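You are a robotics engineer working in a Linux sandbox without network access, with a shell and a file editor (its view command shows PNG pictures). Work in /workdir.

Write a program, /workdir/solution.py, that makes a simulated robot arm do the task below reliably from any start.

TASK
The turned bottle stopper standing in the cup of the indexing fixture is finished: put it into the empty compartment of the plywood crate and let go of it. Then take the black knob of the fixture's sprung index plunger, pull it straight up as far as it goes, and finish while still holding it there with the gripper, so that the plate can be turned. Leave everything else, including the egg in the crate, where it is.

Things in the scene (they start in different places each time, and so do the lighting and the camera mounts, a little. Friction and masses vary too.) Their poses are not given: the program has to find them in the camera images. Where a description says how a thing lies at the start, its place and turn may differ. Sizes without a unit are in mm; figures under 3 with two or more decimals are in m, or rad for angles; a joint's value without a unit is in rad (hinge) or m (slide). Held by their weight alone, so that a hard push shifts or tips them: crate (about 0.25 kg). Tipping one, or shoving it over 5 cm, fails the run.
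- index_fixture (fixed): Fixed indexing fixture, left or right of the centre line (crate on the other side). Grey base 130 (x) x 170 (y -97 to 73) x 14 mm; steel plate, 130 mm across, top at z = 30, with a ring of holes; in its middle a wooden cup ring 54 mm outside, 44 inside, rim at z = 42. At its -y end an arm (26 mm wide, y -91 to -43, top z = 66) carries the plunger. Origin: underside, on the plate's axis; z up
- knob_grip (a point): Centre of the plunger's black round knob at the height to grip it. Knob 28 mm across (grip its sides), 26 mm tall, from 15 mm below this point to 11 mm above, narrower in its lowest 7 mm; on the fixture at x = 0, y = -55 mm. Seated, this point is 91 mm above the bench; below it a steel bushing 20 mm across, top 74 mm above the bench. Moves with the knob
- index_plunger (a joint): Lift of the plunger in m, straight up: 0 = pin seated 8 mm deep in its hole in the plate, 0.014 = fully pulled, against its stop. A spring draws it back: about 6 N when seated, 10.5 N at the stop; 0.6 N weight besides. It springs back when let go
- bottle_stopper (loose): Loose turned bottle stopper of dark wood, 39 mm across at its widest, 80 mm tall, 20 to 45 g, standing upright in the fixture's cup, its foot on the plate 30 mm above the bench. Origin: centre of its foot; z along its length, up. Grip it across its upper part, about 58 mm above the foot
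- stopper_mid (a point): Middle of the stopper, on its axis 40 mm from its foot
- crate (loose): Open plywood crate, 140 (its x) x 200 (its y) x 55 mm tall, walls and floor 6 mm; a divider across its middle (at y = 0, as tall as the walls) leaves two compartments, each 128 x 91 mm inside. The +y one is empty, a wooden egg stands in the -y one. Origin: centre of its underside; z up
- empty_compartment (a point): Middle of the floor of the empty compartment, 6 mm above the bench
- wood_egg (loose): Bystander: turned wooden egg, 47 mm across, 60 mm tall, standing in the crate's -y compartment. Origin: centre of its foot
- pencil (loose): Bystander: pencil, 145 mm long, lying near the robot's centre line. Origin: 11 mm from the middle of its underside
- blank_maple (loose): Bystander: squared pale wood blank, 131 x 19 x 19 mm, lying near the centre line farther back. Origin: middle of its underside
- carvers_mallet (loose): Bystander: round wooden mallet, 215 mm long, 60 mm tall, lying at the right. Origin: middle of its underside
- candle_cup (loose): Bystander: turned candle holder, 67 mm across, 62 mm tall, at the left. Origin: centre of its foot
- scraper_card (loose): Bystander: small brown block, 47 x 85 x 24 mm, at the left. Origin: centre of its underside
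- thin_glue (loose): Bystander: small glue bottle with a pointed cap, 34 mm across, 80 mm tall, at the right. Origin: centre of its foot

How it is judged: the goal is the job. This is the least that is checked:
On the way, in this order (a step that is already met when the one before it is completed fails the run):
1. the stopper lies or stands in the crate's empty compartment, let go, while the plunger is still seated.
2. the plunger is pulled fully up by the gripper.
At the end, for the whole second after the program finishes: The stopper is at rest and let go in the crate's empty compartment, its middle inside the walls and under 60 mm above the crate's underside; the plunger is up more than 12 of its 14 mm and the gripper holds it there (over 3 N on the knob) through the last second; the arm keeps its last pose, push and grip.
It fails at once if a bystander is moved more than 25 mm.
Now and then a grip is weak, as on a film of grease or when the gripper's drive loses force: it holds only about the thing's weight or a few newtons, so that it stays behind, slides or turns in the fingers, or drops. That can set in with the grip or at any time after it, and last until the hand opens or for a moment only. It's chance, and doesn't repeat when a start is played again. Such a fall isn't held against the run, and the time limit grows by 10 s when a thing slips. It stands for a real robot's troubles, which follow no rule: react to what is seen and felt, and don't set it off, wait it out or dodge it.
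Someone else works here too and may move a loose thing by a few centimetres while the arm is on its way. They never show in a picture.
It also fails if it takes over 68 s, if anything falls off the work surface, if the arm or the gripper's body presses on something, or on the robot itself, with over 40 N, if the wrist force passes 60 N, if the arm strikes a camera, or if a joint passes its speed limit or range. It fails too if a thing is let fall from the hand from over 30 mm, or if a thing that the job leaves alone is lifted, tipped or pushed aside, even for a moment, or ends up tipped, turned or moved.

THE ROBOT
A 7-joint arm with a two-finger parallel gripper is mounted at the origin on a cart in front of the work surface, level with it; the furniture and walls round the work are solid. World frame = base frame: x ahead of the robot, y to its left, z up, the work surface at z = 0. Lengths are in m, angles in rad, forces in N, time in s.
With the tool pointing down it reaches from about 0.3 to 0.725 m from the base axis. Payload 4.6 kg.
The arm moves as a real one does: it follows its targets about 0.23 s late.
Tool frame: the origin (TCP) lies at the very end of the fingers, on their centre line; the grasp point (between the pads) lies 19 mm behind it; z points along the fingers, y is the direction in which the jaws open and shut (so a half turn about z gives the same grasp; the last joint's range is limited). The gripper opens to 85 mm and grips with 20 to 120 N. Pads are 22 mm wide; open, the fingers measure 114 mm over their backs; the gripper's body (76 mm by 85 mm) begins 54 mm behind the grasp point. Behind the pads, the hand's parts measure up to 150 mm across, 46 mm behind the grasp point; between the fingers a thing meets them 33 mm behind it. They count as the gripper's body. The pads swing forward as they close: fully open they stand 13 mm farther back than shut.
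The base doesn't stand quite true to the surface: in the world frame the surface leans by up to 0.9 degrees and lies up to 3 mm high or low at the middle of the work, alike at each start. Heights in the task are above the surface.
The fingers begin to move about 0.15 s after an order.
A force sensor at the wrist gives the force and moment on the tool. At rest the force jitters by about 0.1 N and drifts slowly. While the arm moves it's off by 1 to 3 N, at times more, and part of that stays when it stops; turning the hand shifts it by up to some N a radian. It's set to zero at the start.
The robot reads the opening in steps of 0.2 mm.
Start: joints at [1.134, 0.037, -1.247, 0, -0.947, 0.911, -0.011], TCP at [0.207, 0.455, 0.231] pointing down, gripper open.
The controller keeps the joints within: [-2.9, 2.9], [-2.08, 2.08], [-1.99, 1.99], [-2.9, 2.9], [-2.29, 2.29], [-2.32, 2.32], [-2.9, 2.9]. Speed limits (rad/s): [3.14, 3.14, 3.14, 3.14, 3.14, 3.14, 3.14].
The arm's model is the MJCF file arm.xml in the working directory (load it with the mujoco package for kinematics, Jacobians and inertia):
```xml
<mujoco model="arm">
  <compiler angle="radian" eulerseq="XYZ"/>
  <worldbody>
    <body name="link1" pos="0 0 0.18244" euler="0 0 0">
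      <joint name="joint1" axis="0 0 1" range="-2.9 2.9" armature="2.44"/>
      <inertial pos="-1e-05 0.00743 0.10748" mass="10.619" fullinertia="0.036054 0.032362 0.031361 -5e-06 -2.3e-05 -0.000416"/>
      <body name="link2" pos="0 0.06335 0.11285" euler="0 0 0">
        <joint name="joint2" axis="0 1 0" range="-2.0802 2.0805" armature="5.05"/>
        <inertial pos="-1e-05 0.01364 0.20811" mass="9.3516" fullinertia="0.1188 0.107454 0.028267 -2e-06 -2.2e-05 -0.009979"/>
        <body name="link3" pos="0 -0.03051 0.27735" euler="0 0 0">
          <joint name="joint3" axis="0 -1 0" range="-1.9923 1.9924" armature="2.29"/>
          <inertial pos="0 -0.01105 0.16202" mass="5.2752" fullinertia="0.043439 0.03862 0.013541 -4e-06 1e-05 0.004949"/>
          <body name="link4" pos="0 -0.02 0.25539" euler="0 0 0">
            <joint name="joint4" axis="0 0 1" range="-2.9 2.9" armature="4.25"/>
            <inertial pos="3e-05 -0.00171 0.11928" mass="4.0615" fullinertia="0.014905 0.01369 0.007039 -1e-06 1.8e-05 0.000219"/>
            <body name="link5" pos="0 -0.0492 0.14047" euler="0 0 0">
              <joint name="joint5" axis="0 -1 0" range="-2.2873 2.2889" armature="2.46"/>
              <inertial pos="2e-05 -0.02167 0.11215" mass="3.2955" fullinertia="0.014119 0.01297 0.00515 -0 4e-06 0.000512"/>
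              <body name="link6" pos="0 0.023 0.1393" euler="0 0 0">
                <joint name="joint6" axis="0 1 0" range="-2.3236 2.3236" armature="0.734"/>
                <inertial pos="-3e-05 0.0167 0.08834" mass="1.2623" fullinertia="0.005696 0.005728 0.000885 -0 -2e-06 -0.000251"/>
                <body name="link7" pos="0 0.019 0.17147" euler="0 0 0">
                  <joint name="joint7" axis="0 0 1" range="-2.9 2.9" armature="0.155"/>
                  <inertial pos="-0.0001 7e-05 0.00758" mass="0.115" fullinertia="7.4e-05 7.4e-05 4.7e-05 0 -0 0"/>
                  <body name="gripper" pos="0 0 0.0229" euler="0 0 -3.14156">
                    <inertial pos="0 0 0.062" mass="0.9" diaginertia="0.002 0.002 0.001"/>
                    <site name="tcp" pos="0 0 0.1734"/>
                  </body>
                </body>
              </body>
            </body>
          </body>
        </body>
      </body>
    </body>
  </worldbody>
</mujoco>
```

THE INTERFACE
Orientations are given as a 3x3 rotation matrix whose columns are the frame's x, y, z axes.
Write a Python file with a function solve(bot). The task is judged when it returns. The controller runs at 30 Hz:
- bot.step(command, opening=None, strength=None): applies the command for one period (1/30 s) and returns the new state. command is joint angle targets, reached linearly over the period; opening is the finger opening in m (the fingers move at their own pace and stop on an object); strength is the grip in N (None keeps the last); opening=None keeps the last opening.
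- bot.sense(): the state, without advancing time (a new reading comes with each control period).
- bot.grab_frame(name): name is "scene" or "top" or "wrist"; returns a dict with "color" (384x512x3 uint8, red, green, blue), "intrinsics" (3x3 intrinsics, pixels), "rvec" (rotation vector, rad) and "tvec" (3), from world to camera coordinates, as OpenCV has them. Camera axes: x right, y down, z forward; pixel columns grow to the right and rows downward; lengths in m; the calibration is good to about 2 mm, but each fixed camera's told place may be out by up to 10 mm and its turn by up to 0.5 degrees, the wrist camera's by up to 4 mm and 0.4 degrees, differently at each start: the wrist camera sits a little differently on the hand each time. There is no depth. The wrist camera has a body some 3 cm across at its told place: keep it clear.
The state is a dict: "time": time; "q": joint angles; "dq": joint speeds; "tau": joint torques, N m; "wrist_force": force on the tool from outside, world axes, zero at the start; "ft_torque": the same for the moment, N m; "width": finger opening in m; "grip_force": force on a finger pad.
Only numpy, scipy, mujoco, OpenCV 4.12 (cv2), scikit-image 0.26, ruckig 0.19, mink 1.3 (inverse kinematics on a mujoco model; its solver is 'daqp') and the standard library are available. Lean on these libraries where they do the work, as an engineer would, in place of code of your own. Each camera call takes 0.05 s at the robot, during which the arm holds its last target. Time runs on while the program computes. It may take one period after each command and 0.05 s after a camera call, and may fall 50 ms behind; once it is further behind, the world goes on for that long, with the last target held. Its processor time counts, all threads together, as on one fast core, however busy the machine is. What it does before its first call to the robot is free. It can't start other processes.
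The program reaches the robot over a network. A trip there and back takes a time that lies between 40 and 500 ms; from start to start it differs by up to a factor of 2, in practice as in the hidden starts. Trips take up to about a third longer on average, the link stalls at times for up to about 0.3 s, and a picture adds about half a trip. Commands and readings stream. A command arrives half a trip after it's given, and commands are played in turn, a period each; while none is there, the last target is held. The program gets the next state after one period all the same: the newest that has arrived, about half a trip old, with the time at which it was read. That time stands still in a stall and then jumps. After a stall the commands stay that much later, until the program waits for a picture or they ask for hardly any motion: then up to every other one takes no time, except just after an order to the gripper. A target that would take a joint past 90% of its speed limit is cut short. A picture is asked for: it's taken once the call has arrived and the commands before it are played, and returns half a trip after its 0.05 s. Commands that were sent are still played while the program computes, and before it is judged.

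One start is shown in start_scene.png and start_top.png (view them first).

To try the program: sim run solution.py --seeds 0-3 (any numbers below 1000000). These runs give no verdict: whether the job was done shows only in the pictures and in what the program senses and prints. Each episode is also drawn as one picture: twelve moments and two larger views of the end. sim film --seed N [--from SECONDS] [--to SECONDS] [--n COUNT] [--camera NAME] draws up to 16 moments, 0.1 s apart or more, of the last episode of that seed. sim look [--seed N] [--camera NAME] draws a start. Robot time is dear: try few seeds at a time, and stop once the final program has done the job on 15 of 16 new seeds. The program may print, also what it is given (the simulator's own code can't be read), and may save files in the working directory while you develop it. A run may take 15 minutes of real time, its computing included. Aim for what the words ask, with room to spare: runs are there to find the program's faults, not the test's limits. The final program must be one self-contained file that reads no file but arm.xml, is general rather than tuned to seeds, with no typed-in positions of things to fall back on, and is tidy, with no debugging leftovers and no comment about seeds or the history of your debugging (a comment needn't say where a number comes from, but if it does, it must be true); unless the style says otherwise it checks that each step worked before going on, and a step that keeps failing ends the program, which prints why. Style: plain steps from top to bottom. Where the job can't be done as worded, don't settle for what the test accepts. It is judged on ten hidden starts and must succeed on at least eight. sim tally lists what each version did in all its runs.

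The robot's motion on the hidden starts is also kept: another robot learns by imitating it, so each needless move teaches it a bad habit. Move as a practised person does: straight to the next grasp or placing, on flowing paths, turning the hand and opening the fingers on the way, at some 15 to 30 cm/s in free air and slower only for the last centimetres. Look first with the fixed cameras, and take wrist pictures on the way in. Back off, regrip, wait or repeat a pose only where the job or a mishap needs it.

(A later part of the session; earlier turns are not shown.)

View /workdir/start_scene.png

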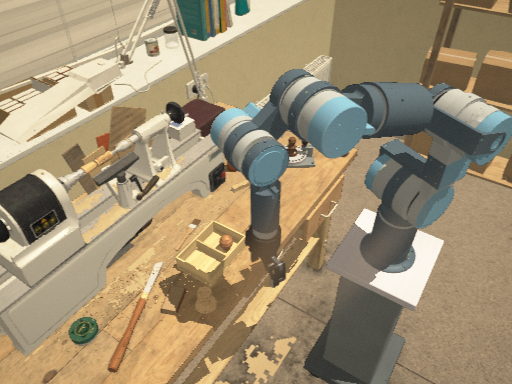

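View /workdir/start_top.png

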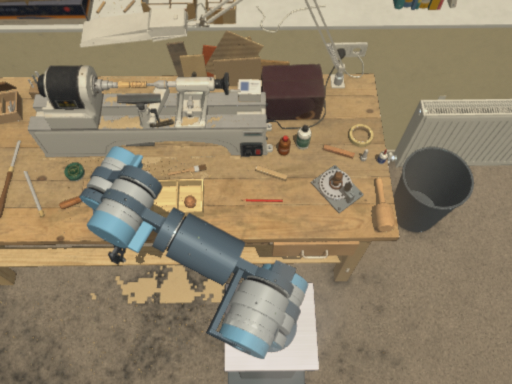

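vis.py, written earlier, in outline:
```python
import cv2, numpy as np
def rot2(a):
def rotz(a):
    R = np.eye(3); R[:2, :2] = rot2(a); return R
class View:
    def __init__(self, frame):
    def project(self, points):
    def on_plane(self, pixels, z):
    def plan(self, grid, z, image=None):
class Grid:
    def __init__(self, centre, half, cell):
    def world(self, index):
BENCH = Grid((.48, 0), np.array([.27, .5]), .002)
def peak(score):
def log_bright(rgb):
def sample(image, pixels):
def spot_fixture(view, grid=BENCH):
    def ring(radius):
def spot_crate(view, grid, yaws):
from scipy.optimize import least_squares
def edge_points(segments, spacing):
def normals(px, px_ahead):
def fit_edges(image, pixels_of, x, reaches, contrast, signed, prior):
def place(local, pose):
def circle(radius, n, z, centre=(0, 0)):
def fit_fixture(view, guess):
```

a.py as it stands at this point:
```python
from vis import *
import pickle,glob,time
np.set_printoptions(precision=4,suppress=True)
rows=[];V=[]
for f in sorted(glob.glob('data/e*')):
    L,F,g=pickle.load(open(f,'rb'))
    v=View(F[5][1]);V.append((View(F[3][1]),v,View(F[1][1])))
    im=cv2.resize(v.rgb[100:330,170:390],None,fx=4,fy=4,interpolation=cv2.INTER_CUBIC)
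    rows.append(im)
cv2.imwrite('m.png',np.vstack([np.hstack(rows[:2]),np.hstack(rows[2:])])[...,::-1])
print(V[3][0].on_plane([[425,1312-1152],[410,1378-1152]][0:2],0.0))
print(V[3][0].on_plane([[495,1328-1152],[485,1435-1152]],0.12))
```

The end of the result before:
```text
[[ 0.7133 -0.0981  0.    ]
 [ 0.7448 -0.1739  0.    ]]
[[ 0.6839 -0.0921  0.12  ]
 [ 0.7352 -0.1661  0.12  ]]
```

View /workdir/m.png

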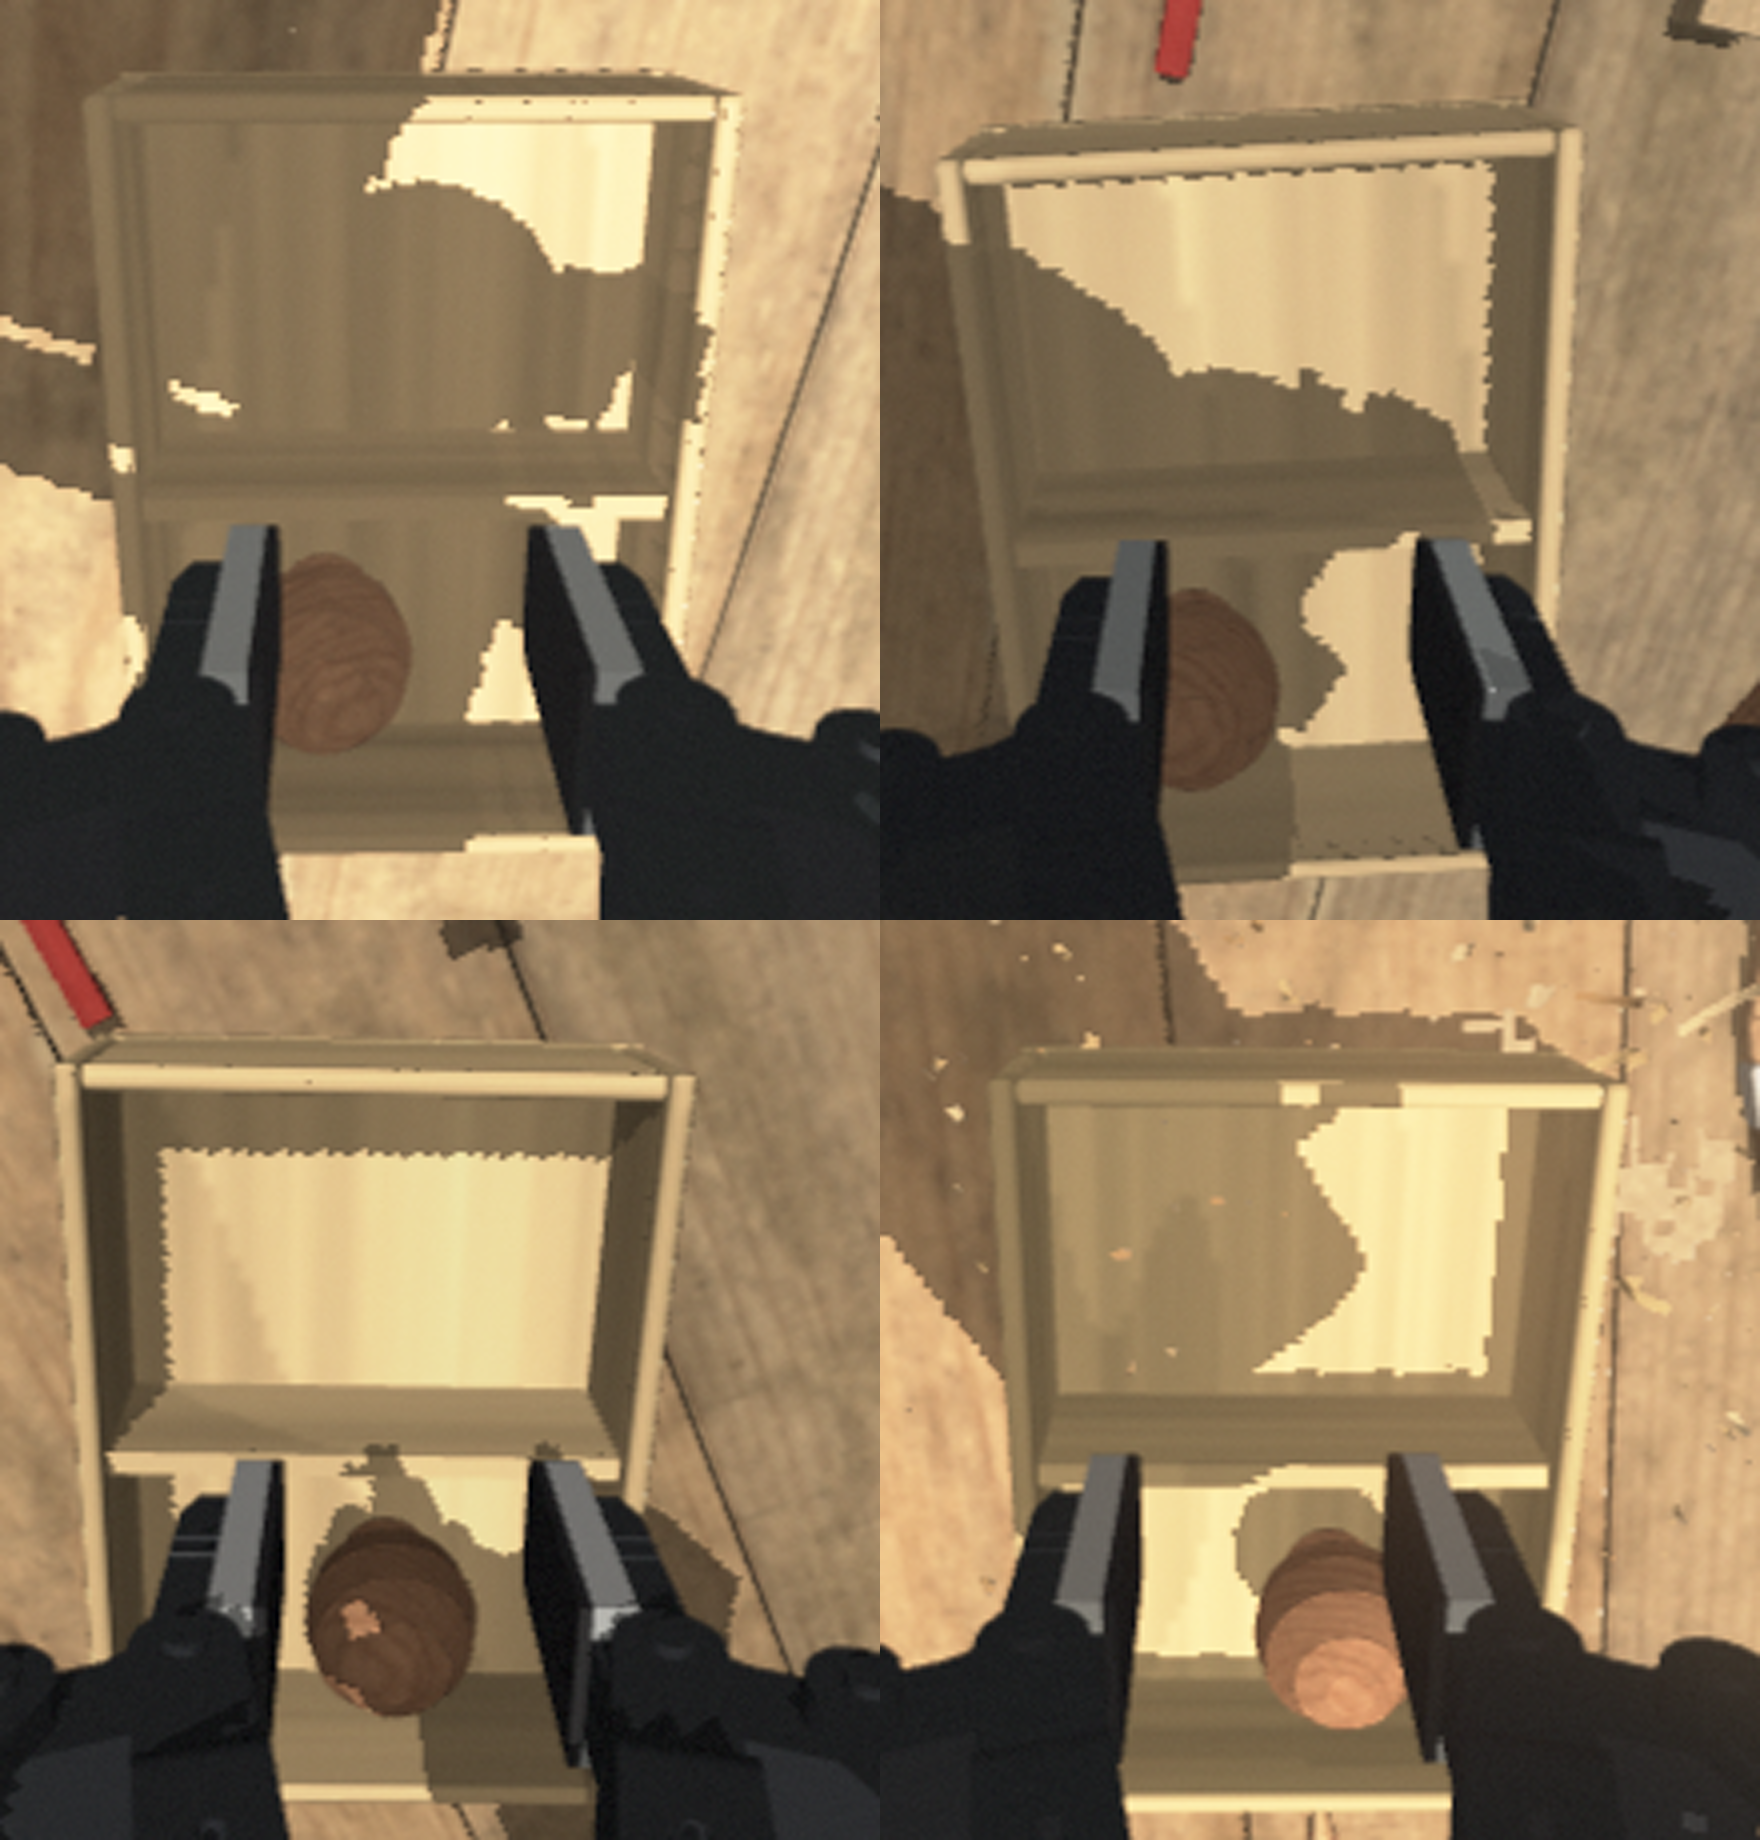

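```bash
cd /workdir; cat > vis2.py <<'E'
from vis import *
def plan(view, centre, half, cell, image=None):
    """The picture laid flat on the level plane through centre = (x, y, z, yaw); rows run along its x, columns along its y."""
    n = int(round(half / cell))
    axes = rotz(centre[3])[:, :2] * cell
    corner = centre[:3] - n * axes.sum(1)
    H = view.K @ view.R @ np.c_[axes[:, 1], axes[:, 0], corner - view.eye]
    return cv2.warpPerspective(image, H, (2*n+1, 2*n+1), flags=cv2.INTER_LINEAR | cv2.WARP_INVERSE_MAP)

# height, axis across the edge, position on it, side that is brighter, from, to
CRATE_EDGES = ([(.055, 0, s * (.067 + d * .003), -s * d, -.099, .099) for s in (-1, 1) for d in (-1, 1)]
    + [(.055, 1, y + d * .003, -d, -.063, .063) for y in (-.097, 0, .097) for d in (-1, 1)]
    )
def match_crate(view, guess, reach, cell, yaws):
    shade = cv2.GaussianBlur(np.log(view.rgb[..., 1].astype(np.float32) + 10), (0, 0), .6)
    wood = cv2.inRange(cv2.cvtColor(view.rgb, cv2.COLOR_RGB2HSV), (5, 40, 45), (45, 255, 255))
    shade[wood == 0] = np.nan
    r = int(reach / cell); n = r + int(.105 / cell)
    best = (-1, None); allb=[]
    for yaw in yaws:
        flat = plan(view, np.r_[guess[:2], guess[2] + .055, yaw], n * cell, cell, shade)
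        score = 0
        for axis, half_length, walls in ((0, .099, (-.067, .067)), (1, .063, (-.097, 0, .097))):
            f = flat if axis == 0 else flat.T
            k = max(int(round(.0045 / cell)), 1)
            up = f - np.roll(f, k, 0); down = f - np.roll(f, -k, 0)
            up, down = (np.clip(np.nan_to_num(d), -.02, .08) for d in (up, down))
            ridge = cv2.blur(up + down, (2 * int(half_length / cell) + 1, 1)) / .16
            ridge = np.sqrt(np.maximum(ridge, 0))
            part = sum(ridge[n + i - r:n + i + r + 1, n - r:n + r + 1] for i in np.rint(np.array(walls) / cell).astype(int))
            score = score + (part if axis == 0 else part.T) / 5
        xy = guess[:2] + rot2(yaw) @ (np.array(peak(score)) - r) * cell
        allb.append((score,yaw))
        if score.max() > best[0]:
            best = (score.max(), np.r_[xy, guess[2], yaw])
    sec=0
    for s,yaw in allb:
        i=rot2(-yaw)@(best[1][:2]-guess[:2])/cell+r
        I,J=np.indices(s.shape); sec=max(sec,s[np.hypot(I-i[0],J-i[1])*cell>max(.01,5*cell)].max())
    return best+(sec,)
E
cat > a.py <<'E'
from vis2 import *
import pickle,glob,time
np.set_printoptions(precision=4,suppress=True)
for f in sorted(glob.glob('data/e*')):
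    L,F,g=pickle.load(open(f,'rb'))
    for i in(4,5):
        v=View(F[i][1]);t=time.time()
        print(match_crate(v,np.r_[g[2],0,g[3]],.07,.0012,g[3]+np.radians(np.arange(-20,21,2))),g[2:],time.time()-t)
G=Grid((.5, 0), np.array([.2, .42]), .004)
for f in sorted(glob.glob('data/p*')):
    v=View(pickle.load(open(f,'rb'))['top'])
    t=time.time();r=match_crate(v,np.r_[.5,0,0,0],.36,.0035,np.radians(np.arange(-90,90,4)));t=time.time()-t
    print(r,spot_crate(v,G,np.radians(np.arange(-90,90,5)))[1],round(t,3))
E
python a.py | sed 's/np.float..//g'
```

```text
((0.634613), array([ 0.4694, -0.1053,  0.    ,  0.1745]), (0.54772735)) (array([ 0.464, -0.116]), (0.17453292519943295)) 0.050863027572631836
((0.68000484), array([ 0.4694, -0.1053,  0.    ,  0.1745]), (0.57252336)) (array([ 0.464, -0.116]), (0.17453292519943295)) 0.047191619873046875
((0.68287706), array([ 0.5338, -0.2145,  0.    ,  0.2443]), (0.5829945)) (array([ 0.528, -0.216]), (0.17453292519943295)) 0.04517054557800293
((0.7723798), array([ 0.5327, -0.215 ,  0.    ,  0.2094]), (0.59390676)) (array([ 0.528, -0.216]), (0.17453292519943295)) 0.0452275276184082
((0.7501821), array([ 0.4962, -0.1474,  0.    , -0.4712]), (0.5991928)) (array([ 0.5  , -0.148]), (-0.4363323129985824)) 0.04541635513305664
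((0.78566635), array([ 0.4962, -0.1474,  0.    , -0.4712]), (0.6285917)) (array([ 0.5  , -0.148]), (-0.4363323129985824)) 0.0448613166809082
((0.7901622), array([ 0.4823,  0.2023,  0.    , -0.0873]), (0.65159225)) (array([0.472, 0.208]), (-0.08726646259971647)) 0.05109739303588867
((0.75813234), array([ 0.4824,  0.2035,  0.    , -0.0873]), (0.6398072)) (array([0.472, 0.208]), (-0.08726646259971647)) 0.04829978942871094
((0.71992755), array([ 0.4732,  0.214 ,  0.    , -0.1047]), (0.61733127)) [0.472 0.208] 0.1
((0.6757046), array([ 0.533 , -0.219 ,  0.    ,  0.2443]), (0.59093404)) [ 0.528 -0.216] 0.098
((0.70414746), array([ 0.4712, -0.1188,  0.    ,  0.1745]), (0.6211612)) [ 0.464 -0.116] 0.1
((0.6706906), array([ 0.5683, -0.2541,  0.    , -0.3142]), (0.50773567)) [ 0.564 -0.248] 0.1
((0.638811), array([ 0.5082,  0.1118,  0.    , -0.1047]), (0.5820202)) [0.496 0.108] 0.105
((0.69385713), array([ 0.5077, -0.1439,  0.    , -0.4538]), (0.6080543)) [ 0.5   -0.148] 0.102
((0.6546484), array([ 0.5888, -0.2218,  0.    , -0.1745]), (0.5845326)) [ 0.584 -0.216] 0.099
((0.7171967), array([0.5288, 0.1492, 0.    , 0.3142]), (0.6080035)) [0.52  0.148] 0.094
((0.6768544), array([ 0.4982, -0.2849,  0.    , -0.1047]), (0.6052763)) [ 0.492 -0.284] 0.09
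((0.6210946), array([0.4518, 0.2221, 0.    , 0.384 ]), (0.53977764)) [0.448 0.216] 0.09
((0.7044462), array([ 0.5035, -0.2712,  0.    ,  0.3142]), (0.61077034)) [ 0.504 -0.272] 0.086
((0.73356), array([ 0.4752, -0.2202,  0.    , -0.384 ]), (0.57144505)) [ 0.468 -0.22 ] 0.09
((0.7314777), array([ 0.485 ,  0.1684,  0.    , -0.384 ]), (0.6422757)) [0.476 0.168] 0.092
((0.6026389), array([ 0.5563, -0.253 ,  0.    , -0.384 ]), (0.5372144)) [ 0.556 -0.248] 0.09
((0.6363036), array([0.4305, 0.1342, 0.    , 0.2443]), (0.5476905)) [0.428 0.136] 0.091
((0.67579865), array([ 0.4216, -0.1912,  0.    ,  0.1047]), (0.57699686)) [ 0.416 -0.188] 0.09
((0.6669611), array([0.461 , 0.1994, 0.    , 0.384 ]), (0.5830114)) [0.456 0.2  ] 0.093
((0.65074587), array([ 0.5077, -0.2786,  0.    , -0.1745]), (0.6031555)) [ 0.504 -0.276] 0.089
((0.64399123), array([0.4154, 0.1354, 0.    , 0.1047]), (0.5592425)) [0.412 0.132] 0.092
((0.72071034), array([0.4945, 0.1574, 0.    , 0.0349]), (0.59556)) [0.488 0.152] 0.095
```

```bash
cd /workdir; python - <<'E'
s=open('vis2.py').read()
a=s.index("            k = max(int(round(.0045");b=s.index("            part = sum")
s=s[:a]+'''            f = cv2.blur(f, (int(.010 / cell) | 1, 1)) if 0 else cv2.filter2D(f, -1, np.full((1, 5), .2))
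            k = max(int(round(.0045 / cell)), 1)
            before, after = (np.tanh(np.nan_to_num(f - np.roll(f, shift, 0)) / .06) for shift in (k, -k))
            eye = ((view.eye[:2] - guess[:2]) @ rot2(yaw))[axis] / cell + n
            past = np.arange(len(f))[:, None] > eye
            face, back = np.where(past, before, after), np.where(past, after, before)
            ridge = cv2.blur(.7 * face + .3 * np.maximum(back, -.3 * back), (2 * int(half_length / cell) + 1, 1))
'''+s[b:]
open('vis2.py','w').write(s)
E
python a.py | sed 's/np.float..//g'
```

```text
((0.51610726), array([ 0.4692, -0.1041,  0.    ,  0.1745]), (0.36154297)) (array([ 0.464, -0.116]), (0.17453292519943295)) 0.0570530891418457
((0.57945704), array([ 0.4692, -0.1041,  0.    ,  0.1745]), (0.42855477)) (array([ 0.464, -0.116]), (0.17453292519943295)) 0.055680274963378906
((0.5417984), array([ 0.5327, -0.215 ,  0.    ,  0.2094]), (0.35799393)) (array([ 0.528, -0.216]), (0.17453292519943295)) 0.05585479736328125
((0.6174785), array([ 0.5327, -0.215 ,  0.    ,  0.2094]), (0.40219086)) (array([ 0.528, -0.216]), (0.17453292519943295)) 0.05454516410827637
((0.59668005), array([ 0.4968, -0.1464,  0.    , -0.4712]), (0.38751972)) (array([ 0.5  , -0.148]), (-0.4363323129985824)) 0.05485272407531738
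((0.63176143), array([ 0.4962, -0.1474,  0.    , -0.4712]), (0.39120662)) (array([ 0.5  , -0.148]), (-0.4363323129985824)) 0.05354428291320801
((0.69132507), array([ 0.4824,  0.2035,  0.    , -0.0873]), (0.5031752)) (array([0.472, 0.208]), (-0.08726646259971647)) 0.05611467361450195
((0.63848186), array([ 0.4824,  0.2035,  0.    , -0.0873]), (0.4833926)) (array([0.472, 0.208]), (-0.08726646259971647)) 0.051616668701171875
((0.7416451), array([ 0.4732,  0.214 ,  0.    , -0.1047]), (0.46478948)) [0.472 0.208] 0.11
((0.75295234), array([ 0.5296, -0.2199,  0.    ,  0.2443]), (0.478554)) [ 0.528 -0.216] 0.101
((0.76477814), array([ 0.4671, -0.116 ,  0.    ,  0.1745]), (0.47786272)) [ 0.464 -0.116] 0.103
((0.54584163), array([ 0.5683, -0.2541,  0.    , -0.3142]), (0.40088046)) [ 0.564 -0.248] 0.107
((0.6565218), array([ 0.5044,  0.1086,  0.    , -0.1047]), (0.43705913)) [0.496 0.108] 0.108
((0.7679502), array([ 0.5015, -0.1487,  0.    , -0.4538]), (0.4965461)) [ 0.5   -0.148] 0.109
((0.6676315), array([ 0.5854, -0.2212,  0.    , -0.1745]), (0.410213)) [ 0.584 -0.216] 0.11
((0.7830672), array([0.5255, 0.1481, 0.    , 0.3142]), (0.5116851)) [0.52  0.148] 0.115
((0.7639548), array([ 0.4947, -0.2845,  0.    , -0.1047]), (0.49742478)) [ 0.492 -0.284] 0.105
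((0.59548956), array([0.4485, 0.2208, 0.    , 0.384 ]), (0.49682128)) [0.448 0.216] 0.102
((0.7519474), array([ 0.4991, -0.269 ,  0.    ,  0.3142]), (0.4779764)) [ 0.504 -0.272] 0.1
((0.6126416), array([ 0.4719, -0.2189,  0.    , -0.384 ]), (0.45348653)) [ 0.468 -0.22 ] 0.101
((0.7805676), array([ 0.4772,  0.1678,  0.    , -0.384 ]), (0.49735224)) [0.476 0.168] 0.111
((0.5209204), array([ 0.5518, -0.255 ,  0.    , -0.384 ]), (0.3513651)) [ 0.556 -0.248] 0.108
((0.66926295), array([0.4262, 0.1367, 0.    , 0.2443]), (0.46717423)) [0.428 0.136] 0.114
((0.7552502), array([ 0.4177, -0.1881,  0.    ,  0.1047]), (0.52584624)) [ 0.416 -0.188] 0.115
((0.66485125), array([0.4597, 0.2026, 0.    , 0.384 ]), (0.5186774)) [0.456 0.2  ] 0.118
((0.7669053), array([ 0.5049, -0.2745,  0.    , -0.1745]), (0.48487768)) [ 0.504 -0.276] 0.112
((0.45235664), array([0.4147, 0.1371, 0.    , 0.0349]), (0.36053178)) [0.412 0.132] 0.103
((0.6021956), array([0.491 , 0.1573, 0.    , 0.0349]), (0.36044753)) [0.488 0.152] 0.11
```

```bash
cd /workdir; cat > solution.py <<'E'
"""Move the bottle stopper from the indexing fixture to the crate, then pull and hold the index plunger.

A pose is (x, y, z, yaw) in the world. The hand always points down; its yaw is that of the tool's x axis.
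"""
import cv2
import mink
import mujoco
import numpy as np
import ruckig
from scipy.optimize import least_squares

cv2.setNumThreads(1)

DT = 1 / 30
SPEED = .28                 # m/s in free air
CREEP = .012                # m/s when feeling for a contact
PAD_CENTRE = .021           # how far the middle of the pads lies behind the TCP, jaws half open
LOOK_HEIGHT = .15           # TCP height for wrist pictures
CARRY_HEIGHT = .175         # TCP height at which the carried stopper clears the knob
TRIES = 4

PLATE_TOP, HOLE_RING, HOLES = .030, .055, 24
KNOB, KNOB_WIDTH, STROKE = np.array([0, -.055, .091]), .028, .014
CRATE_RIM, CRATE_FLOOR = .055, .006
COMPARTMENT = np.array([0, .0485, CRATE_FLOOR])
STOPPER_GRIP = .058


class Failure(Exception):
    """A step that cannot be done; the message says why."""


# ---------------------------------------------------------------- geometry

def rotz(yaw):
    c, s = np.cos(yaw), np.sin(yaw)
    return np.array([[c, -s, 0], [s, c, 0], [0, 0, 1]])


def to_world(points, pose):
    return np.asarray(points) @ rotz(pose[3]).T + pose[:3]


def to_local(points, pose):
    return (np.asarray(points) - pose[:3]) @ rotz(pose[3])


def at_height(pose, z):
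    return np.r_[pose[:2], z, pose[3]]


def circle(radius, count, centre):
    a = np.arange(count) * 2 * np.pi / count
    return radius * np.c_[np.cos(a), np.sin(a), 0 * a] + centre


# ---------------------------------------------------------------- seeing

class View:
    """A picture with its camera."""

    def __init__(self, frame):
        self.rgb = frame["color"]
        self.K = np.asarray(frame["intrinsics"], float)
        self.R = cv2.Rodrigues(np.asarray(frame["rvec"], float))[0]
        self.eye = -self.R.T @ np.asarray(frame["tvec"], float)
        self.shade = np.log(self.rgb[..., 1].astype(np.float32) + 10)
        self.hsv = cv2.cvtColor(self.rgb, cv2.COLOR_RGB2HSV)

    def project(self, points):
        uvw = (np.asarray(points) - self.eye) @ (self.K @ self.R).T
        return uvw[..., :2] / uvw[..., 2:]

    def on_plane(self, pixels, z):
        rays = np.c_[pixels, np.ones(len(pixels))] @ np.linalg.inv(self.K).T @ self.R
        return self.eye + rays * (z - self.eye[2]) / rays[:, 2:]

    def flatten(self, image, pose, n, cell):
        """The image laid on the level plane through pose: n cells to each side, indexed [x, y]."""
        axes = rotz(pose[3])[:, :2] * cell
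        H = self.K @ self.R @ np.c_[axes[:, 1], axes[:, 0], pose[:3] - n * axes.sum(1) - self.eye]
        return cv2.warpPerspective(image, H, (2 * n + 1,) * 2, flags=cv2.INTER_LINEAR | cv2.WARP_INVERSE_MAP)


def sample(image, pixels):
    """Bilinear samples of an image at an (n, m, 2) array of pixels."""
    return cv2.remap(image, pixels.astype(np.float32), None, cv2.INTER_LINEAR, borderMode=cv2.BORDER_REPLICATE)


def peak_offset(score, cell):
    """Where the best score lies, in metres from the middle of the map."""
    index = np.array(np.unravel_index(np.argmax(score), score.shape))
    return np.r_[(index - len(score) // 2) * cell, 0]


def wrist_camera_shift(view, hand, width):
    """How far the wrist camera is from its told place, in the tool frame, from the outline of the open pads."""
    w = width / 2
    outline = np.array([[(.011, w + .0015, -.047), (.011, w + .0015, -.018)],
                        [(.011, w + .006, -.018), (.011, w + .001, -.018)],
                        [(.008, w, -.015), (-.008, w, -.015)],
                        [(-.011, w, -.019), (-.011, w, -.042)]])
    points, along = [], []
    for a, b in [*outline[:, ::-1], *outline * [1, -1, 1]]:
        count = int(np.linalg.norm(b - a) / .0012)
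        points.extend(np.linspace(a, b, count))
        along.extend([(b - a) / count] * count)
    points, along = np.array(points), np.array(along)
    grey = cv2.GaussianBlur(view.rgb[..., 1].astype(np.float32), (0, 0), .8)

    def pixels(shift):
        return view.project(to_world((points - shift) * [1, -1, -1], hand))

    shift = np.zeros(3)
    for reach in (12, 5, 2):
        start = pixels(shift)
        inward = (pixels(shift - along) - start) @ [[0, 1], [-1, 0]]
        inward /= np.linalg.norm(inward, axis=1, keepdims=True)
        steps = np.arange(-reach, reach + .1, .25)
        profile = sample(grey, start[:, None] + steps[:, None] * inward[:, None])
        drop = profile[:, :-4] - profile[:, 4:]
        edge = start + steps[np.argmax(drop, 1) + 2, None] * inward
        fit = least_squares(lambda s: np.sum((pixels(s) - edge) * inward, 1), shift,
                            loss="soft_l1", f_scale=.5, x_scale=.004)
        shift = fit.x
    trusted = np.mean(abs(fit.fun) < 1) > .7 and abs(shift).max() < .008
    return shift if trusted else np.zeros(3)


def knob_yaw(view, plate, yaws):
    """Of the given turns of the fixture, the one that puts the knob on the darkest spot."""
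    knob = np.vstack([circle(r, 12, KNOB + [0, 0, dz]) for r in (.005, .011) for dz in (-.004, .009)])
    pixels = np.array([view.project(to_world(knob, np.r_[plate[:3], yaw])) for yaw in yaws])
    return yaws[np.argmin(sample(view.shade, pixels).mean(1))]


def spot_fixture(view, centre, reach, cell=.002):
    """Score and rough pose of the fixture: a steel plate with the brightness ripple of its ring of holes."""
    plane, n = np.r_[centre[:2], PLATE_TOP, 0], int(reach / cell)
    shade = view.flatten(view.shade, plane, n, cell)
    ripple = np.clip(shade - cv2.GaussianBlur(shade, (0, 0), 2.5), -.2, .2)
    steel = view.flatten((view.hsv[..., 1] < 60).astype(np.float32), plane, n, cell)
    k = np.arange(-31, 32) * cell
    z = k[:, None] + 1j * k
    hole_band, plain_band = (np.exp(-.5 * ((abs(z) - r) / .0025) ** 2) for r in (HOLE_RING, HOLE_RING - .010))
    wave = hole_band / hole_band.sum() * np.exp(1j * HOLES * np.angle(z))
    score = np.hypot(cv2.filter2D(ripple, -1, wave.real), cv2.filter2D(ripple, -1, wave.imag))
    score *= cv2.filter2D(steel, -1, plain_band / plain_band.sum())
    plate = np.r_[centre[:2], 0] + peak_offset(score, cell)
    return score.max(), np.r_[plate, knob_yaw(view, plate, np.radians(np.arange(-180, 180, 3)))]


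def fit_fixture(view, guess):
    """Exact pose of the fixture from the holes in a wrist picture, or None."""
    _, guess = spot_fixture(view, guess, .12)
    dark = cv2.morphologyEx(view.shade, cv2.MORPH_BLACKHAT, cv2.getStructuringElement(cv2.MORPH_ELLIPSE, (15, 15)))
    _, _, stats, centres = cv2.connectedComponentsWithStats((dark > .35).astype(np.uint8))
    w, h, area = stats[:, 2:].T
    holes = centres[(area > 15) & (area < 140) & (area > .6 * w * h) & (abs(w - h) < 4)]
    z = (view.on_plane(holes, PLATE_TOP) - guess[:3]) @ [1, 1j, 0]
    on_ring = abs(abs(z) - HOLE_RING) < .006
    if on_ring.sum() < 8:
        return None
    holes, ring = holes[on_ring], circle(HOLE_RING, HOLES, [0, 0, PLATE_TOP])

    def miss(pose):
        gaps = view.project(to_world(ring, pose)) - holes[:, None]
        return gaps[np.arange(len(holes)), np.argmin(np.linalg.norm(gaps, axis=2), 1)].ravel()

    phase = np.angle(np.sum(np.exp(1j * HOLES * np.angle(z[on_ring])))) / HOLES
    fit = least_squares(miss, np.r_[guess[:3], phase], loss="cauchy", f_scale=.5, x_scale=[1, 1, 1, 20])
    if np.sum(np.linalg.norm(fit.fun.reshape(-1, 2), axis=1) < 1) < 8:
        return None
    return np.r_[fit.x[:3], knob_yaw(view, fit.x, fit.x[3] + np.linspace(-np.pi, np.pi, HOLES, endpoint=False))]


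def match_crate(view, guess, reach, cell, turns):
    """Score and pose of the crate near guess. Its five rims are lighter than the wall faces seen below them."""
    shade = cv2.GaussianBlur(view.shade, (0, 0), .6)
    shade[cv2.inRange(view.hsv, (5, 40, 45), (45, 255, 255)) == 0] = np.nan
    r, side = int(reach / cell), max(round(.0045 / cell), 1)
    n = r + int(.105 / cell)
    matches = []
    for yaw in guess[3] + np.radians(turns):
        plane = np.r_[guess[:2], guess[2] + CRATE_RIM, yaw]
        flat, score = view.flatten(shade, plane, n, cell), 0
        for axis, length, walls in ((0, .198, (-.067, .067)), (1, .126, (-.097, 0, .097))):
            rows = cv2.filter2D(flat.T if axis else flat, -1, np.full((1, 5), .2))
            before, after = (np.tanh(np.nan_to_num(rows - np.roll(rows, k, 0)) / .06) for k in (side, -side))
            past_eye = np.arange(-n, n + 1)[:, None] * cell > to_local(view.eye, plane)[axis]
            face, back = np.where(past_eye, before, after), np.where(past_eye, after, before)
            rim = cv2.blur(.7 * face + .3 * np.maximum(back, -.3 * back), (int(length / cell) | 1, 1))
            part = sum(rim[i - r:i + r + 1, n - r:n + r + 1] for i in (n + round(wall / cell) for wall in walls))
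            score = score + (part.T if axis else part) / 5
        matches.append((score.max(), np.r_[guess[:3] + rotz(yaw) @ peak_offset(score, cell), yaw]))
    return max(matches, key=lambda match: match[0])


def spot_crate(view, fixture):
    """Score and rough pose of the crate, across the centre line from the fixture, its -y end toward the egg."""
    half_bench = np.array([.5, -.22 * np.sign(fixture[1]), 0, 0])
    score, crate = match_crate(view, half_bench, .2, .003, np.arange(-90, 90, 4))
    red, green = cv2.GaussianBlur(view.rgb.astype(np.float32) + 1, (0, 0), 2).transpose(2, 0, 1)[:2]
    inside = np.array([(x, y, .035) for x in np.linspace(-.045, .045, 10) for y in np.linspace(.025, .075, 6)])
    pixels = view.project(to_world([inside, inside * [1, -1, 1]], crate))
    plus_y, minus_y = sample(red / green, pixels).max(1)
    if plus_y > minus_y:
        crate[3] -= np.pi * np.sign(crate[3])
    return score, crate


# ---------------------------------------------------------------- moving

class Arm:
    """The robot, driven by poses of its downward-pointing hand."""

    def __init__(self, bot):
        self.bot = bot
        self.model = mujoco.MjModel.from_xml_path("arm.xml")
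        self.data = mujoco.MjData(self.model)
        self.config = mink.Configuration(self.model)
        self.reach = mink.FrameTask("tcp", "site", position_cost=1., orientation_cost=.3)
        self.posture = mink.PostureTask(self.model, cost=np.array([0, 1, 1, 10, 1, 1, 0]) * 1e-3)
        self.limits = [mink.ConfigurationLimit(self.model)]
        self.state = bot.sense()
        self.config.update(self.state["q"])
        self.posture.set_target(self.state["q"])
        self.target = self.measured()
        self.opening = self.strength = None
        self.camera_shift = np.zeros(3)

    @property
    def width(self):
        return self.state["width"]

    @property
    def force(self):
        return self.state["wrist_force"]

    def measured(self):
        self.data.qpos[:] = self.state["q"]
        mujoco.mj_kinematics(self.model, self.data)
        x_axis = self.data.site_xmat[0][::3]
        turn = self.state["q"][0] - self.state["q"][6]
        yaw = turn + np.angle((x_axis[0] + 1j * x_axis[1]) * np.exp(-1j * turn))
        return np.r_[self.data.site_xpos[0], yaw]

    def look(self, camera):
        view = View(self.bot.grab_frame(camera))
        self.state = self.bot.sense()
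        if camera == "wrist":
            view.eye += rotz(self.target[3]) @ (self.camera_shift * [1, -1, -1])
        return view

    def hand_pose(self, point, yaw, slack=0.):
        """The pose at point with the given yaw or its half turn, whichever the wrist reaches sooner."""
        bearing = np.arctan2(point[1], point[0])
        wanted = yaw + np.pi * np.arange(-3, 4)
        possible = np.clip(wanted, bearing - 2.75, bearing + 2.75)
        possible = possible[abs(possible - wanted) <= slack]
        return np.r_[point, possible[np.argmin(abs(possible - self.target[3]))]]

    def step(self, pose):
        self.target = np.array(pose, float)
        turn = mink.SO3.from_matrix(rotz(pose[3]) * [1, -1, -1])
        self.reach.set_target(mink.SE3.from_rotation_and_translation(turn, self.target[:3]))
        for _ in range(2):
            velocity = mink.solve_ik(self.config, [self.reach, self.posture], DT, "daqp", limits=self.limits)
            self.config.integrate_inplace(velocity, DT)
        self.state = self.bot.step(self.config.q, self.opening, self.strength)

    def hold(self, seconds, until=lambda: False):
        """Stay for some seconds; True if until() came about sooner."""
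        for _ in range(round(seconds / DT)):
            if until():
                return True
            self.step(self.target)
        return until()

    def move(self, *poses, overlap=.4, until=lambda: False):
        """Flow through the poses: each straight leg starts while the last is braking. Brakes and gives True on until()."""
        origin, legs, end = self.target, [], 0
        for change in np.diff([origin, *poses], axis=0):
            length = max(np.linalg.norm(change[:3]), .2 * abs(change[3]), 1e-4)
            ask, timing = ruckig.InputParameter(1), ruckig.Trajectory(1)
            ask.target_position = [length]
            ask.max_velocity, ask.max_acceleration, ask.max_jerk = [SPEED], [.9], [6.]
            ruckig.Ruckig(1).calculate(ask, timing)
            start = end - min(overlap, timing.duration / 2, legs[-1][1].duration * .7) if legs else 0
            legs.append((start, timing, change / length))
            end = start + timing.duration
        clock, rate = 0, 1
        while clock < end and rate > 0:
            if rate < 1 or until():
                rate -= .125
            clock += rate * DT
            self.step(origin + sum(timing.at_time(np.clip(clock - start, 0, timing.duration))[0][0] * direction
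                                   for start, timing, direction in legs))
        return rate < 1

    def grip(self, strength):
        """Shut the jaws and return the width at which they stop."""
        self.opening, self.strength = 0., strength
        widths = []

        def stopped():
            widths.append(self.width)
            return self.width < widths[0] - .002 and len(widths) > 3 and widths[-4] - self.width < .0005

        self.hold(2, stopped)
        return self.width

    def release(self, opening):
        self.opening = opening
        if not self.hold(2, lambda: self.width > opening - .008):
            raise Failure("the jaws do not open")


# ---------------------------------------------------------------- the job

def solve(bot):
    arm = Arm(bot)
    arm.camera_shift = wrist_camera_shift(arm.look("wrist"), arm.target, arm.width)
    top = arm.look("top")
    score, fixture = spot_fixture(top, [.5, 0], .45)
    cs, crate = spot_crate(top, fixture)
    print(arm.camera_shift, score, fixture, cs, crate)
    arm.opening = .062
    arm.move(arm.hand_pose(to_world([0, 0, LOOK_HEIGHT], fixture), fixture[3] + np.pi / 2, .4))
    fixture = fit_fixture(arm.look("wrist"), fixture)
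    print(fixture)
    grasp = arm.hand_pose(to_world([0, 0, PLATE_TOP + STOPPER_GRIP - PAD_CENTRE], fixture), fixture[3] + np.pi / 2, .4)
    arm.move(at_height(grasp, LOOK_HEIGHT - .01), grasp)
    print(arm.grip(25))
    crate[2] = fixture[2]
    arm.move(at_height(grasp, CARRY_HEIGHT), arm.hand_pose(to_world([0, .0485, .135], crate), crate[3] + np.pi / 2, .2))
    cs, crate = match_crate(arm.look("wrist"), crate, .07, .0012, np.arange(-24, 25, 2))
    print(cs, crate, arm.width)
    down = arm.hand_pose(to_world(COMPARTMENT + [0, 0, STOPPER_GRIP - PAD_CENTRE], crate), crate[3] + np.pi / 2, .2)
    arm.move(at_height(down, .125), down + [0, 0, .005, 0])
    f0 = arm.force[2]
    while arm.force[2] - f0 < 3 and arm.target[2] > down[2] - .008:
        arm.step(arm.target - [0, 0, CREEP * DT, 0])
    print(down, arm.measured(), arm.target)
    arm.step(at_height(down, arm.measured()[2]))
    arm.release(.058)
    knob = arm.hand_pose(to_world(KNOB + [0, 0, .003 - PAD_CENTRE], fixture), fixture[3] + np.pi / 2, .4)
    arm.move(at_height(down, .14), at_height(knob, .15), knob)
    print(arm.grip(40))
    f0 = arm.force[2]
    arm.move(knob + [0, 0, .012, 0])
    while f0 - arm.force[2] < 14 and arm.target[2] < knob[2] + .018:
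        arm.step(arm.target + [0, 0, .006 * DT, 0])
    arm.hold(1)
E
cat > wrap.py <<'E'

# ---- development wrapper
import pickle as _p, time as _t
_solve = solve
class _Log:
    def __init__(s, bot): s.b=bot; s.L=[]; s.F=[]; s.o=None; s.closed=0; s.n=0; s.grips=0
    def sense(s): return s.b.sense()
    def step(s,q,o=None,f=None):
        if o==0 and s.o!=0: s.grips+=1; s.n=0
        s.o=o; s.n+=1
        if _INJECT: o=_INJECT(s,o)
        r=s.b.step(q,o,f); s.L.append((np.array(q),s.o,r)); return r
    def grab_frame(s,n):
        f=s.b.grab_frame(n); s.F.append((n,f,s.b.sense(),len(s.L))); return f
def solve(bot):
    np.set_printoptions(precision=4,suppress=True)
    b=_Log(bot)
    try: _solve(b)
    finally:
        name='%s_%06d'%(_TAG,int(b.F[1][1]['color'][:100].sum())%1000000); print('log',name)
        _p.dump((b.L,b.F),open('/workdir/data/%s.pkl'%name,'wb'))
E
cat > dev.sh <<'E'
# usage: dev.sh tag seeds [inject expr]
{ cat solution.py wrap.py; echo "_TAG='$1'"; echo "_INJECT=${3:-None}"; } > dev.py
sim run dev.py --seeds $2
E
cat > tr.py <<'E'
import pickle,sys,mujoco,numpy as np
np.set_printoptions(precision=1,suppress=True,linewidth=200)
m=mujoco.MjModel.from_xml_path('arm.xml');D=mujoco.MjData(m)
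def fk(q): D.qpos[:]=q;mujoco.mj_kinematics(m,D);return D.site_xpos[0]*1e3
L,F=pickle.load(open(f'data/{sys.argv[1]}.pkl','rb'))
a,b,k=map(float,sys.argv[2:5])
for q,o,r in [l for l in L if a<=l[2]['time']<=b][::int(k)]:
    print('%.2f'%r['time'],fk(q),fk(r['q']),r['wrist_force'],o,'%.1f %.1f'%(r['width']*1e3,r['grip_force']))
E
bash dev.sh a 0-3
```

```text
seed 0: ran (14.41 s, 0.15 s of it while the program computed)
  peaks (forces smoothed over 0.04 s; joint_speed as a share of its limit): {'wrist_N': 33.92, 'joint_speed': 0.41}
  printed:
    [ 0.0007 -0.0027  0.0002] 0.04131499 [ 0.47    0.208   0.     -0.6807] 0.75064206 [ 0.5306 -0.2186  0.      0.2443]
    [ 0.4637  0.2115  0.0002 -0.6704]
    0.03597
    0.48559907 [ 0.5298 -0.215   0.0002  0.2094] 0.035805
    [ 0.5197 -0.1676  0.0432  1.7802] [ 0.5199 -0.1677  0.0448  1.7802] [ 0.5197 -0.1676  0.0406  1.7802]
    0.02673
    log a_470843
seed 1: ran (16.67 s, 0.15 s of it while the program computed)
  peaks (forces smoothed over 0.04 s; joint_speed as a share of its limit): {'wrist_N': 40.7, 'joint_speed': 0.32}
  printed:
    [ 0.0001  0.0013 -0.    ] 0.042346083 [ 0.552  -0.184   0.      0.4189] 0.72121674 [ 0.4722  0.2139  0.     -0.1047]
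    [ 0.5639 -0.199  -0.0007  0.4364]
    0.035805
    0.51702684 [ 0.4846  0.2022 -0.0007 -0.0698] 0.03564
    [0.488  0.2506 0.0423 1.501 ] [0.4883 0.2507 0.0438 1.501 ] [0.488  0.2506 0.0393 1.501 ]
    0.02673
    log a_096389
seed 2: ran (14.74 s, 0.13 s of it while the program computed)
  peaks (forces smoothed over 0.04 s; joint_speed as a share of its limit): {'wrist_N': 22.37, 'joint_speed': 0.19}
  printed:
    [ 0.0016 -0.0018 -0.0012] 0.041309275 [ 0.488   0.246   0.     -0.5236] 0.76094306 [ 0.502  -0.1475  0.     -0.4538]
    [ 0.4756  0.2428 -0.0001 -0.4993]
    0.035805
    0.49132958 [ 0.4945 -0.1463 -0.0001 -0.4887] 0.0
    [ 0.5173 -0.1034  0.0429  1.0821] [ 0.5173 -0.1034  0.0385  1.0821] [ 0.5173 -0.1034  0.0347  1.0821]
    0.02673
    log a_927597
seed 3: ran (13.86 s, 0.13 s of it while the program computed)
  peaks (forces smoothed over 0.04 s; joint_speed as a share of its limit): {'wrist_N': 22.38, 'joint_speed': 0.32}
  printed:
    [-0.0017 -0.0015  0.0007] 0.04821524 [0.442  0.114  0.     0.1571] 0.7696427 [ 0.4665 -0.1162  0.      0.1745]
    [0.4412 0.1245 0.0005 0.2361]
    0.036135
    0.45567882 [ 0.4681 -0.105   0.0005  0.1745] 0.0
    [ 0.4597 -0.0572  0.0435  1.7453] [ 0.4597 -0.0573  0.0399  1.7453] [ 0.4597 -0.0572  0.0353  1.7453]
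    0.026565
    log a_685291
seed 0 drawn, picture: /workdir/pics/film_28_0.png
seed 1 drawn, picture: /workdir/pics/film_28_1.png
seed 2 drawn, picture: /workdir/pics/film_28_2.png
seed 3 drawn, picture: /workdir/pics/film_28_3.png
4 run
```

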